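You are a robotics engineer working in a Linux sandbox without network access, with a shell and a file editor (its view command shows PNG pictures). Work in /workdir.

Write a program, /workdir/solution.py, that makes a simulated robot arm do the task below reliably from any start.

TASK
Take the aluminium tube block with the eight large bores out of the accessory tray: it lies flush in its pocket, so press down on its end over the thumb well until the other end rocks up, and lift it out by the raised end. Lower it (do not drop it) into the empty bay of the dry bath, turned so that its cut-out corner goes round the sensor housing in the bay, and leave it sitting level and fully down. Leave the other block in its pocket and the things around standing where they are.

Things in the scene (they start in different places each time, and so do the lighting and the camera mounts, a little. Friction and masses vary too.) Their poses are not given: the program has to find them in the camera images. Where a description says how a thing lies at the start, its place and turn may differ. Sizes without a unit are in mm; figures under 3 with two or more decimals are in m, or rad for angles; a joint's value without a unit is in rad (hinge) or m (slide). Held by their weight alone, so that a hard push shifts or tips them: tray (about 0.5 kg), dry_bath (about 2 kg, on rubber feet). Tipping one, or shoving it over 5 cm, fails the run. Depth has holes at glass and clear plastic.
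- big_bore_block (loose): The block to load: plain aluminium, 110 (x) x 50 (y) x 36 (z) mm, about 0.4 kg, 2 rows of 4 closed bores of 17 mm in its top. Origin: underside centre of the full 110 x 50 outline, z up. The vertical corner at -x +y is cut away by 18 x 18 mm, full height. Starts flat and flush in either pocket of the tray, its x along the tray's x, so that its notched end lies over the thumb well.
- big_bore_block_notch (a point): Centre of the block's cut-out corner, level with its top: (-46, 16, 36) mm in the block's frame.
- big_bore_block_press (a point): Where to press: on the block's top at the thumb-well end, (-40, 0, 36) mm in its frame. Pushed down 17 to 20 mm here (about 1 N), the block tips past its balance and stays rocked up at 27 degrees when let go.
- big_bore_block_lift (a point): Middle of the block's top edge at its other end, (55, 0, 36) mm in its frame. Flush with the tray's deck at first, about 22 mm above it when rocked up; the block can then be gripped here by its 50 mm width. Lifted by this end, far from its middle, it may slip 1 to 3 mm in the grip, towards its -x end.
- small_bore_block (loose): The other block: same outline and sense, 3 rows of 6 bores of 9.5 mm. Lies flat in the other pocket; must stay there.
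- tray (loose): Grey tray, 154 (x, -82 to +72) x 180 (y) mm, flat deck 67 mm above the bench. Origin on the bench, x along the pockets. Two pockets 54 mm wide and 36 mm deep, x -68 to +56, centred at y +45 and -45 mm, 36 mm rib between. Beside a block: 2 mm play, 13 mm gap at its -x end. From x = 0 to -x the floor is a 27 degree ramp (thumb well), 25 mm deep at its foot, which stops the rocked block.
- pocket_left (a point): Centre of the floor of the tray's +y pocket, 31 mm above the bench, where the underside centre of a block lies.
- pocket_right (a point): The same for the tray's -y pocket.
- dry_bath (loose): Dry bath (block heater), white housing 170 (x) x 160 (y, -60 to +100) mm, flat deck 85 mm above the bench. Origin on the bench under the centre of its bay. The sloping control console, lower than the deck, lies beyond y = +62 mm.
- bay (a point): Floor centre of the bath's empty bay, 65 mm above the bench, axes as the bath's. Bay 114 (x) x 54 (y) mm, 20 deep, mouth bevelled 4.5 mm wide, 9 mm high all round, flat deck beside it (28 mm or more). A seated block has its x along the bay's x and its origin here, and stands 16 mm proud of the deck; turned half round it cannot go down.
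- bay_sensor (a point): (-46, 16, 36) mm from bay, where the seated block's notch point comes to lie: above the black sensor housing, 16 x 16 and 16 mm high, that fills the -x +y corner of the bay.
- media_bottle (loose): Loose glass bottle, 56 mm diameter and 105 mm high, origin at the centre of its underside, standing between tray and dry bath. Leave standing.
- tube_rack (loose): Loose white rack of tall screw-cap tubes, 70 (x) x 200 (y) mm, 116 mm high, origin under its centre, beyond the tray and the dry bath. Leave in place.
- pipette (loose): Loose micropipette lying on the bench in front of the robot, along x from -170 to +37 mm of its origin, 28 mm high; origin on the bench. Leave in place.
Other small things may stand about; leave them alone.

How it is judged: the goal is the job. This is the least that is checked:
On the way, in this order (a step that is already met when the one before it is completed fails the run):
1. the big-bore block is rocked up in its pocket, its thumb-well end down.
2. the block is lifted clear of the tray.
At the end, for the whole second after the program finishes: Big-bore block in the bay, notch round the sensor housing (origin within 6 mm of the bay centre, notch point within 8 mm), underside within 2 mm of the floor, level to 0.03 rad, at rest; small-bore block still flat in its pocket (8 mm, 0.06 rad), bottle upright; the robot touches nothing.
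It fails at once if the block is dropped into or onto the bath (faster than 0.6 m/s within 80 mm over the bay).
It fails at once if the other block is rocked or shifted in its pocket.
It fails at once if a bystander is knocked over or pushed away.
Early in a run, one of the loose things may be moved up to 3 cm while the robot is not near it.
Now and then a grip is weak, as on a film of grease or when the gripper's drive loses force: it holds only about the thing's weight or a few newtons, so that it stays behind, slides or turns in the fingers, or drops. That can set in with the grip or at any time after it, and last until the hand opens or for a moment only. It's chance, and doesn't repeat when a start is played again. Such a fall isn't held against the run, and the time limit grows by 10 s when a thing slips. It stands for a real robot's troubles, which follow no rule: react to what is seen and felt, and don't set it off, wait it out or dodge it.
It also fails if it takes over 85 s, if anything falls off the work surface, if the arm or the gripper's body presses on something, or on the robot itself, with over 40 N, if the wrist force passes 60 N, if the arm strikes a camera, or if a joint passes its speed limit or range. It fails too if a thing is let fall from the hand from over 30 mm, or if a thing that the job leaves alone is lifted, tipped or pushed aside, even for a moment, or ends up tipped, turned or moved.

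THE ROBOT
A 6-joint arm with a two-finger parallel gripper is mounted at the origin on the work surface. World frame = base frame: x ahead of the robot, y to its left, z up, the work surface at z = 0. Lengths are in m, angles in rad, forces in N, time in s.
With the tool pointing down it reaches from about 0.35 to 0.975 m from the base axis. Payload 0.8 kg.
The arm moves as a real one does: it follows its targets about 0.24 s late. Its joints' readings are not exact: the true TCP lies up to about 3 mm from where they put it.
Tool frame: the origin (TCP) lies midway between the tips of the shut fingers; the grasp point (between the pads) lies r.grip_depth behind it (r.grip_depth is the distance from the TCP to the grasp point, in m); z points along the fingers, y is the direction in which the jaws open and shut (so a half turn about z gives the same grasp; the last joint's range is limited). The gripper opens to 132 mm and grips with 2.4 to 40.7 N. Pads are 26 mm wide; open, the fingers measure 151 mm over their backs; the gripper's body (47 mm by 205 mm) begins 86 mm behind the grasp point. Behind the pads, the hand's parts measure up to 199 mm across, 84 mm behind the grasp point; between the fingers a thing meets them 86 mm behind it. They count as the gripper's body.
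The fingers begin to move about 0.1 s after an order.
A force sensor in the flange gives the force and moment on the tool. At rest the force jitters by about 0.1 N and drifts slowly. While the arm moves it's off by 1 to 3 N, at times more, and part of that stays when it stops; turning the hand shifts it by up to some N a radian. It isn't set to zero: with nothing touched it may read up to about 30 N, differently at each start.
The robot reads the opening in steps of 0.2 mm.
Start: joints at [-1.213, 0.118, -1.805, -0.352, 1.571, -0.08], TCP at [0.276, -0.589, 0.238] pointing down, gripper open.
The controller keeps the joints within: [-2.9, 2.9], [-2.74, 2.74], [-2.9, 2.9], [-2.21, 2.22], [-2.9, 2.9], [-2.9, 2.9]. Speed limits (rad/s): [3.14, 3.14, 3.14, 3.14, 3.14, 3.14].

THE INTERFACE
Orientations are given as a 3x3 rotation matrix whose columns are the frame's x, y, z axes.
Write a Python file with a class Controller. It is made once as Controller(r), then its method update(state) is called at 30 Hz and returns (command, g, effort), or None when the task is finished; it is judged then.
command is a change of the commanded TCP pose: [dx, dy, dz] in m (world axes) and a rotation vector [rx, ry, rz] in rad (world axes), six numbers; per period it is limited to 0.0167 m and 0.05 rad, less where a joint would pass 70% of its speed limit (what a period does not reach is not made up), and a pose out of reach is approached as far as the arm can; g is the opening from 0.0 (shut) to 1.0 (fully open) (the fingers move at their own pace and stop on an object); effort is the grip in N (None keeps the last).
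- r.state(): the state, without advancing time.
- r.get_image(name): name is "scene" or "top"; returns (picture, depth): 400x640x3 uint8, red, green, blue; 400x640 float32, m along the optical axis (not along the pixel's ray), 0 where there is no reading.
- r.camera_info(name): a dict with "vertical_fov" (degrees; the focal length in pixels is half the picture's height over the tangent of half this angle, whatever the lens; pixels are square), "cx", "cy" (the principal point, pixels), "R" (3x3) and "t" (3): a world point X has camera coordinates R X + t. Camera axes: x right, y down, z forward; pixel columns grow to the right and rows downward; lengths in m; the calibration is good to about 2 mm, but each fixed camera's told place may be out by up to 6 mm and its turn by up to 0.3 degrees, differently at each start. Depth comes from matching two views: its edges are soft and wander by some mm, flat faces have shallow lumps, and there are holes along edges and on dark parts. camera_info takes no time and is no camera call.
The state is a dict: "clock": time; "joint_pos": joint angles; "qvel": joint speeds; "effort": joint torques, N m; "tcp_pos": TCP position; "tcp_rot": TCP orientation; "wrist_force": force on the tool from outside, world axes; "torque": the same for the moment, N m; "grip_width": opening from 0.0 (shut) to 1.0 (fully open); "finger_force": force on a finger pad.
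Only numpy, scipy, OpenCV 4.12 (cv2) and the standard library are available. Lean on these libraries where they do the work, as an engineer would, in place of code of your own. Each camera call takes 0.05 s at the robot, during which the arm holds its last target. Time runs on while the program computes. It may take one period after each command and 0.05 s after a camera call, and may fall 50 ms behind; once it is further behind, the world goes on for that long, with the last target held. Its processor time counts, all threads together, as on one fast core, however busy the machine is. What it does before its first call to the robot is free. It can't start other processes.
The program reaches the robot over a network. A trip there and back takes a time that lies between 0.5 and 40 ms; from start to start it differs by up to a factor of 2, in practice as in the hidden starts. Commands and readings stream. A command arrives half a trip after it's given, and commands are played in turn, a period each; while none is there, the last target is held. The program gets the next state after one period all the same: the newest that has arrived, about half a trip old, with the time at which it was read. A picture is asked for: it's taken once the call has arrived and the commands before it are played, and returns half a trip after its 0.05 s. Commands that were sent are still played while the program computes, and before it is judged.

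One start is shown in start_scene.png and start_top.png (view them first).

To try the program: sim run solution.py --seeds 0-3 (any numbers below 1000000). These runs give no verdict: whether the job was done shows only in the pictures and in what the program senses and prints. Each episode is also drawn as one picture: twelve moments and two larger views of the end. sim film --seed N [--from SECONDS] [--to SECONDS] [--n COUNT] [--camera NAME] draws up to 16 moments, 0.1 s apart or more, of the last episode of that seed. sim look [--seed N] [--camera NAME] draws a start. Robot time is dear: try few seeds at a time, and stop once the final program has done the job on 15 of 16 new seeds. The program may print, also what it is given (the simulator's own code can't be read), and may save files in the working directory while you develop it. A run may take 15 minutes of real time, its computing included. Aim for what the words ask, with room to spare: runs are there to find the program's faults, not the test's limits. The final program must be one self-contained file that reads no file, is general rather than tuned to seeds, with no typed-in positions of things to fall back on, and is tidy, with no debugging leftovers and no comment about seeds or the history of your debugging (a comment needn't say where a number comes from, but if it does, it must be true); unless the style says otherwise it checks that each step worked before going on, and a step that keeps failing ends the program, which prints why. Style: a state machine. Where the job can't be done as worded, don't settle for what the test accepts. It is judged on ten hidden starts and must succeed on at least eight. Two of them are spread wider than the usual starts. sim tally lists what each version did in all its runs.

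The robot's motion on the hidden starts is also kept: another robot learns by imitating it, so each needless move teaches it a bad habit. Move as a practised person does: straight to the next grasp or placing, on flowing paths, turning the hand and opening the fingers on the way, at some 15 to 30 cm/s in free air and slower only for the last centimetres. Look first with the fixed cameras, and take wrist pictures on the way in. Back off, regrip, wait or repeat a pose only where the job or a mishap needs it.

View /workdir/start_scene.png

View /workdir/start_top.png

```bash
cd /workdir; ls -la; sim --help; sim run --help; sim film --help; sim look --help; nproc; python3 -V
```

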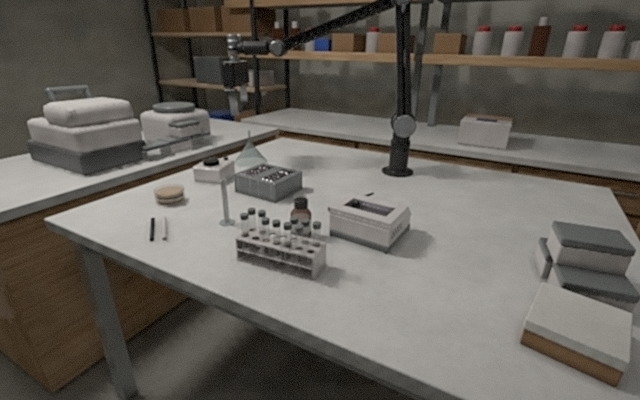

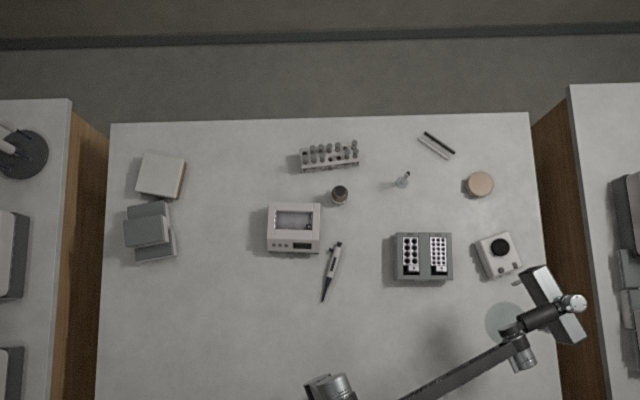

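```text
total 676
drwxr-xr-x  3 agent agent   4096 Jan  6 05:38 .
drwxr-xr-x 23 root  root    4096 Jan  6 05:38 ..
drwxr-xr-x  2 agent agent   4096 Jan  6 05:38 pics
-rw-r--r--  1 agent agent 365678 Jan  1  1970 start_scene.png
-rw-r--r--  1 agent agent 309474 Jan  1  1970 start_top.png
usage: sim [-h] {run,look,film,tally} ...

positional arguments:
  {run,look,film,tally}

options:
  -h, --help            show this help message and exit
usage: sim run [-h] [--seeds SEEDS] [--film] program

positional arguments:
  program

options:
  -h, --help     show this help message and exit
  --seeds SEEDS
  --film
usage: sim film [-h] [--seed SEED] [--from START] [--to STOP] [--n N]
                [--camera CAMERA]

options:
  -h, --help       show this help message and exit
  --seed SEED
  --from START
  --to STOP
  --n N
  --camera CAMERA
usage: sim look [-h] [--seed SEED] [--camera CAMERA]

options:
  -h, --help       show this help message and exit
  --seed SEED
  --camera CAMERA
4
Python 3.13.15
```

```bash
cd /workdir; mkdir -p data; cat > grab.py <<'E'
import numpy as np, pickle, os
class Controller:
    def __init__(s, r):
        s.r=r
    def update(s, st):
        r=s.r
        d={'state':st,'gd':r.grip_depth}
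        for c in ('top','scene'):
            d[c]=[r.get_image(c) for _ in range(4)]
            d[c+'_info']=r.camera_info(c)
        n=len(os.listdir('data'))
        k='%.5f'%d['top_info']['t'][0]
        pickle.dump(d,open('data/g_%s.pkl'%k,'wb'))
        print(k,st,r.grip_depth,d['top_info'],d['scene_info'],[a for a in dir(r) if a[0]!='_'])
        return None
E
time sim run grab.py --seeds 0-7; ls data pics; sim tally
```

```text
seed 0: ran (1.87 s)
  peaks (forces smoothed over 0.04 s; joint_speed as a share of its limit): {'wrist_N': 1.19, 'joint_speed': 0.01}
  printed:
    -0.00892 {'clock': 0.0, 'joint_pos': array([-1.21316415,  0.11817841, -1.81732786, -0.33812638,  1.57360674,
           -0.08024546]), 'qvel': array([ 0.0008627 , -0.01285227,  0.03485793, -0.03814746,  0.00929823,
           -0.00067978]), 'effort': array([ 2.64654119e-02, -1.80666311e+01,  1.05686157e+01, -1.73974184e+00,
           -6.37383386e-03,  1.29588600e-02]), 'tcp_pos': array([ 0.27307501, -0.58086773,  0.22861676]), 'tcp_rot': array([[ 0.42389681, -0.90568592, -0.00667204],
           [-0.90532944, -0.42392064,  0.02588235],
           [-0.0262697 , -0.00493105, -0.99964273]]), 'wrist_force': array([ 2.59698096,  4.76964541, -7.97501007]), 'torque': array([ 0.14395496, -0.01598551,  0.03782485]), 'finger_force': 0.0, 'grip_width': 1.0001737947710443} 0.0115 {'vertical_fov': 43.38304737068417, 'cx': 318.6632146878733, 'cy': 202.83843505404636, 'R': array([[-7.28845108e-03, -9.99973287e-01,  5.51740822e-04],
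           [-9.81147944e-01,  7.04467944e-03, -1.93129707e-01],
           [ 1.93120661e-01, -1.94895579e-03, -9.81173080e-01]]), 't': array([-0.00891999,  0.6172078 ,  1.58133304])} {'vertical_fov': 59.13206093449725, 'cx': 321.9767831221603, 'cy': 200.01255196696334, 'R': array([[-0.47021194,  0.88251401,  0.0083521 ],
           [ 0.38701655,  0.21469278, -0.89673028],
           [-0.79317017, -0.41842088, -0.44249864]]), 't': array([ 0.27960876, -0.16139387,  1.45574219])} ['IKError', 'camera_info', 'get_image', 'grip_depth', 'state']
seed 1: ran (1.95 s)
  peaks (forces smoothed over 0.04 s; joint_speed as a share of its limit): {'wrist_N': 1.19, 'joint_speed': 0.01}
  printed:
    0.02384 {'clock': 0.0, 'joint_pos': array([-1.21313848,  0.11820194, -1.81736367, -0.33815194,  1.573614  ,
           -0.08017754]), 'qvel': array([-0.00077176, -0.01170009,  0.03520653, -0.03726213,  0.01384644,
            0.00138254]), 'effort': array([  0.03348898, -18.10910255,  10.58464596,  -1.7349319 ,
             0.02941669,   0.03016467]), 'tcp_pos': array([ 0.27308875, -0.58085278,  0.22858458]), 'tcp_rot': array([[ 0.42385823, -0.90570393, -0.00667774],
           [-0.90534653, -0.42388206,  0.02591635],
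           [-0.02630312, -0.00493919, -0.99964181]]), 'wrist_force': array([ 0.64901465, -4.7051483 , -2.06073006]), 'torque': array([0.0123542 , 0.00450345, 0.00121306]), 'finger_force': 0.0, 'grip_width': 1.0001737947710443} 0.0115 {'vertical_fov': 43.38304737068417, 'cx': 318.6632146878733, 'cy': 202.83843505404636, 'R': array([[-3.58624125e-02, -9.99324090e-01, -8.07777973e-03],
           [-9.79629853e-01,  3.67514463e-02, -1.97420067e-01],
           [ 1.97583499e-01,  8.33274289e-04, -9.80285707e-01]]), 't': array([0.02384277, 0.61011227, 1.60344909])} {'vertical_fov': 59.13206093449725, 'cx': 321.9767831221603, 'cy': 200.01255196696334, 'R': array([[-0.44050789,  0.89772149,  0.0069952 ],
           [ 0.37320182,  0.19020408, -0.9080434 ],
           [-0.81650058, -0.39738966, -0.41881769]]), 't': array([ 0.25710456, -0.15754089,  1.44487283])} ['IKError', 'camera_info', 'get_image', 'grip_depth', 'state']
seed 2: ran (1.92 s)
  peaks (forces smoothed over 0.04 s; joint_speed as a share of its limit): {'wrist_N': 1.19, 'joint_speed': 0.01}
  printed:
    -0.02204 {'clock': 0.0, 'joint_pos': array([-1.21310391,  0.11820282, -1.81734715, -0.33812877,  1.57358606,
           -0.08015694]), 'qvel': array([-0.00106651, -0.01317578,  0.0387279 , -0.03631098,  0.01270118,
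           -0.00241772]), 'effort': array([ 2.65817646e-02, -1.81376523e+01,  1.05673500e+01, -1.74038751e+00,
           -3.43495184e-03, -2.33271043e-02]), 'tcp_pos': array([ 0.27310319, -0.58084672,  0.22859013]), 'tcp_rot': array([[ 0.42387078, -0.90569784, -0.00670744],
           [-0.90534037, -0.4238954 ,  0.02591339],
           [-0.02631296, -0.00491142, -0.99964169]]), 'wrist_force': array([-0.1961521 , -1.66296299, -6.88601438]), 'torque': array([ 0.0498061 , -0.09983586,  0.02338379]), 'finger_force': 0.0, 'grip_width': 1.0001737947710443} 0.0115 {'vertical_fov': 43.38304737068417, 'cx': 318.6632146878733, 'cy': 202.83843505404636, 'R': array([[ 0.01193269, -0.99971571,  0.02064225],
           [-0.98056013, -0.01574254, -0.1955863 ],
           [ 0.19585566, -0.0179071 , -0.98046922]]), 't': array([-0.02203691,  0.61992686,  1.60908081])} {'vertical_fov': 59.13206093449725, 'cx': 321.9767831221603, 'cy': 200.01255196696334, 'R': array([[-0.47395983,  0.88025993, -0.02246202],
           [ 0.38748916,  0.18559418, -0.90299887],
           [-0.7907049 , -0.43668897, -0.42905536]]), 't': array([ 0.30276241, -0.16969489,  1.46457458])} ['IKError', 'camera_info', 'get_image', 'grip_depth', 'state']
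seed 3: ran (1.98 s)
  peaks (forces smoothed over 0.04 s; joint_speed as a share of its limit): {'wrist_N': 1.19, 'joint_speed': 0.01}
  printed:
    -0.00266 {'clock': 0.0, 'joint_pos': array([-1.21312882,  0.1181982 , -1.8173728 , -0.33813169,  1.57364856,
           -0.08019107]), 'qvel': array([-0.00145575, -0.0109358 ,  0.03748353, -0.03584049,  0.0108021 ,
           -0.00186268]), 'effort': array([-5.26336859e-04, -1.81856188e+01,  1.05600533e+01, -1.70405079e+00,
            1.18488370e-02, -4.64126305e-03]), 'tcp_pos': array([ 0.27309887, -0.58083937,  0.22857846]), 'tcp_rot': array([[ 0.42387902, -0.90569437, -0.00665458],
           [-0.90533614, -0.42390204,  0.02595239],
           [-0.02632583, -0.00497604, -0.99964103]]), 'wrist_force': array([2.29936801, 0.09981841, 0.42775797]), 'torque': array([-0.005786  , -0.03003317,  0.02081282]), 'finger_force': 0.0, 'grip_width': 1.0001737947710443} 0.0115 {'vertical_fov': 43.38304737068417, 'cx': 318.6632146878733, 'cy': 202.83843505404636, 'R': array([[ 0.0230796 , -0.99973102, -0.0022855 ],
           [-0.98439759, -0.02232661, -0.17453627],
           [ 0.17443829,  0.00627807, -0.98464809]]), 't': array([-0.0026626 ,  0.59866396,  1.61840981])} {'vertical_fov': 59.13206093449725, 'cx': 321.9767831221603, 'cy': 200.01255196696334, 'R': array([[-0.46390083,  0.88585542, -0.00749588],
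           [ 0.38859127,  0.19587722, -0.90034934],
           [-0.79611108, -0.42058565, -0.43510329]]), 't': array([ 0.29437326, -0.17129635,  1.46210331])} ['IKError', 'camera_info', 'get_image', 'grip_depth', 'state']
seed 4: ran (1.87 s)
  peaks (forces smoothed over 0.04 s; joint_speed as a share of its limit): {'wrist_N': 1.19, 'joint_speed': 0.01}
  printed:
    -0.03505 {'clock': 0.0, 'joint_pos': array([-1.21313242,  0.11820302, -1.8173544 , -0.3381111 ,  1.57361935,
           -0.08019282]), 'qvel': array([-0.00057754, -0.01155705,  0.03655258, -0.03821879,  0.01017811,
           -0.00011755]), 'effort': array([ 2.09333271e-02, -1.81627823e+01,  1.05599082e+01, -1.72754346e+00,
           -3.24003992e-02, -1.77202841e-02]), 'tcp_pos': array([ 0.27309137, -0.58084519,  0.22858299]), 'tcp_rot': array([[ 0.42387726, -0.90569498, -0.0066843 ],
           [-0.9053367 , -0.42390108,  0.02594877],
           [-0.02633515, -0.00494755, -0.99964093]]), 'wrist_force': array([-5.8462959 , -0.58818605, -1.71138802]), 'torque': array([-0.02803146,  0.15733108,  0.04941321]), 'finger_force': 0.0, 'grip_width': 1.0001737947710443} 0.0115 {'vertical_fov': 43.38304737068417, 'cx': 318.6632146878733, 'cy': 202.83843505404636, 'R': array([[ 0.07184038, -0.99741514,  0.00141501],
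           [-0.97706849, -0.07065983, -0.20085903],
           [ 0.20043982,  0.01304723, -0.97961913]]), 't': array([-0.03504622,  0.61705194,  1.6022138 ])} {'vertical_fov': 59.13206093449725, 'cx': 321.9767831221603, 'cy': 200.01255196696334, 'R': array([[-0.45125224,  0.89235268, -0.00883809],
           [ 0.37127556,  0.17872533, -0.91115954],
           [-0.81149607, -0.41444416, -0.41195895]]), 't': array([ 0.25140837, -0.13889874,  1.47723625])} ['IKError', 'camera_info', 'get_image', 'grip_depth', 'state']
seed 5: ran (1.87 s)
  peaks (forces smoothed over 0.04 s; joint_speed as a share of its limit): {'wrist_N': 1.19, 'joint_speed': 0.01}
  printed:
    -0.00174 {'clock': 0.0, 'joint_pos': array([-1.21312688,  0.1181758 , -1.81736108, -0.33817085,  1.57362423,
           -0.08022509]), 'qvel': array([ 0.00032303, -0.00962228,  0.03607256, -0.03927333,  0.01199747,
           -0.00071694]), 'effort': array([ 2.41370170e-02, -1.82221437e+01,  1.05274675e+01, -1.71261532e+00,
           -4.10933080e-02,  1.50823033e-02]), 'tcp_pos': array([ 0.27309943, -0.58085341,  0.22860579]), 'tcp_rot': array([[ 0.42391224, -0.90567884, -0.00665177],
           [-0.90532266, -0.42393556,  0.02587524],
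           [-0.02625459, -0.00494683, -0.99964305]]), 'wrist_force': array([ 0.9992038 , -5.57649265, -1.12372972]), 'torque': array([-0.38551875, -0.04057642, -0.14675467]), 'finger_force': 0.0, 'grip_width': 1.0001737947710443} 0.0115 {'vertical_fov': 43.38304737068417, 'cx': 318.6632146878733, 'cy': 202.83843505404636, 'R': array([[-0.01595439, -0.99981713,  0.01054314],
           [-0.98172323,  0.01366397, -0.18982308],
           [ 0.18964431, -0.01337896, -0.9817617 ]]), 't': array([-0.00174312,  0.60730234,  1.59604698])} {'vertical_fov': 59.13206093449725, 'cx': 321.9767831221603, 'cy': 200.01255196696334, 'R': array([[-0.48011479,  0.87698308,  0.01976013],
           [ 0.36290193,  0.2190823 , -0.90570698],
           [-0.79861879, -0.42767233, -0.42344351]]), 't': array([ 0.30416312, -0.13708752,  1.45156379])} ['IKError', 'camera_info', 'get_image', 'grip_depth', 'state']
seed 6: ran (1.85 s)
  peaks (forces smoothed over 0.04 s; joint_speed as a share of its limit): {'wrist_N': 1.19, 'joint_speed': 0.01}
  printed:
    -0.02161 {'clock': 0.0, 'joint_pos': array([-1.21316646,  0.11817158, -1.81736201, -0.3381427 ,  1.57357752,
           -0.08016137]), 'qvel': array([-1.59695849e-03, -1.00789392e-02,  3.73989952e-02, -3.84054097e-02,
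            1.05118093e-02,  5.87819803e-05]), 'effort': array([ 1.08619102e-02, -1.81662008e+01,  1.05652071e+01, -1.69719135e+00,
            2.75620430e-02,  1.44862798e-02]), 'tcp_pos': array([ 0.27306384, -0.58086136,  0.22860352]), 'tcp_rot': array([[ 0.42381844, -0.90572236, -0.0067032 ],
           [-0.90536573, -0.42384312,  0.02588243],
           [-0.0262834 , -0.00490061, -0.99964252]]), 'wrist_force': array([-2.39818578,  6.4175858 ,  0.69606057]), 'torque': array([ 0.19239978,  0.08995819, -0.20116023]), 'finger_force': 0.0, 'grip_width': 1.0001737947710443} 0.0115 {'vertical_fov': 43.38304737068417, 'cx': 318.6632146878733, 'cy': 202.83843505404636, 'R': array([[ 1.03547345e-02, -9.99944031e-01,  2.17137763e-03],
           [-9.83226359e-01, -1.05770098e-02, -1.82082546e-01],
           [ 1.82095321e-01, -2.49539304e-04, -9.83280851e-01]]), 't': array([-0.02161335,  0.62157123,  1.59806946])} {'vertical_fov': 59.13206093449725, 'cx': 321.9767831221603, 'cy': 200.01255196696334, 'R': array([[-0.45447292,  0.89075532,  0.00305395],
           [ 0.38935   ,  0.20173183, -0.89872735],
           [-0.80116224, -0.40725819, -0.43849724]]), 't': array([ 0.26535585, -0.16392213,  1.45552498])} ['IKError', 'camera_info', 'get_image', 'grip_depth', 'state']
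seed 7: ran (1.96 s)
  peaks (forces smoothed over 0.04 s; joint_speed as a share of its limit): {'wrist_N': 1.19, 'joint_speed': 0.01}
  printed:
    -0.04414 {'clock': 0.0, 'joint_pos': array([-1.21315705,  0.1182039 , -1.81736748, -0.33818071,  1.57361956,
           -0.08021677]), 'qvel': array([-0.00126173, -0.01202746,  0.03734975, -0.0369509 ,  0.01322887,
           -0.00204601]), 'effort': array([  0.02009232, -18.12968408,  10.53895516,  -1.66630322,
            -0.02825232,  -0.04503889]), 'tcp_pos': array([ 0.27308102, -0.58086236,  0.22858557]), 'tcp_rot': array([[ 0.42387716, -0.90569517, -0.00666399],
           [-0.90533835, -0.42390071,  0.02589688],
           [-0.02627955, -0.00494393, -0.99964241]]), 'wrist_force': array([ 1.36262692, -4.49397119,  0.47124708]), 'torque': array([-0.10219751, -0.03879996, -0.05093198]), 'finger_force': 0.0, 'grip_width': 1.0001737947710443} 0.0115 {'vertical_fov': 43.38304737068417, 'cx': 318.6632146878733, 'cy': 202.83843505404636, 'R': array([[ 0.08931922, -0.99598405,  0.00615223],
           [-0.97492419, -0.08869131, -0.20409966],
           [ 0.20382566,  0.01223207, -0.97893078]]), 't': array([-0.04414085,  0.61491392,  1.58281166])} {'vertical_fov': 59.13206093449725, 'cx': 321.9767831221603, 'cy': 200.01255196696334, 'R': array([[-0.4608862 ,  0.88714348, -0.02367189],
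           [ 0.37801695,  0.17211358, -0.90965933],
           [-0.80292409, -0.4281978 , -0.41468004]]), 't': array([ 0.29038776, -0.15482407,  1.43046353])} ['IKError', 'camera_info', 'get_image', 'grip_depth', 'state']
8 run
data:
g_-0.00174.pkl
g_-0.00266.pkl
g_-0.00892.pkl
g_-0.02161.pkl
g_-0.02204.pkl
g_-0.03505.pkl
g_-0.04414.pkl
g_0.02384.pkl

pics:
version 1, grab.py: 8 runs, on seeds 0-7; peak wrist force 1 N, highest fall 0 mm, largest shift of a thing to be left alone 0 mm
The program as it stands hasn't run.

real	0m18.613s
user	0m0.038s
sys	0m0.004s
```

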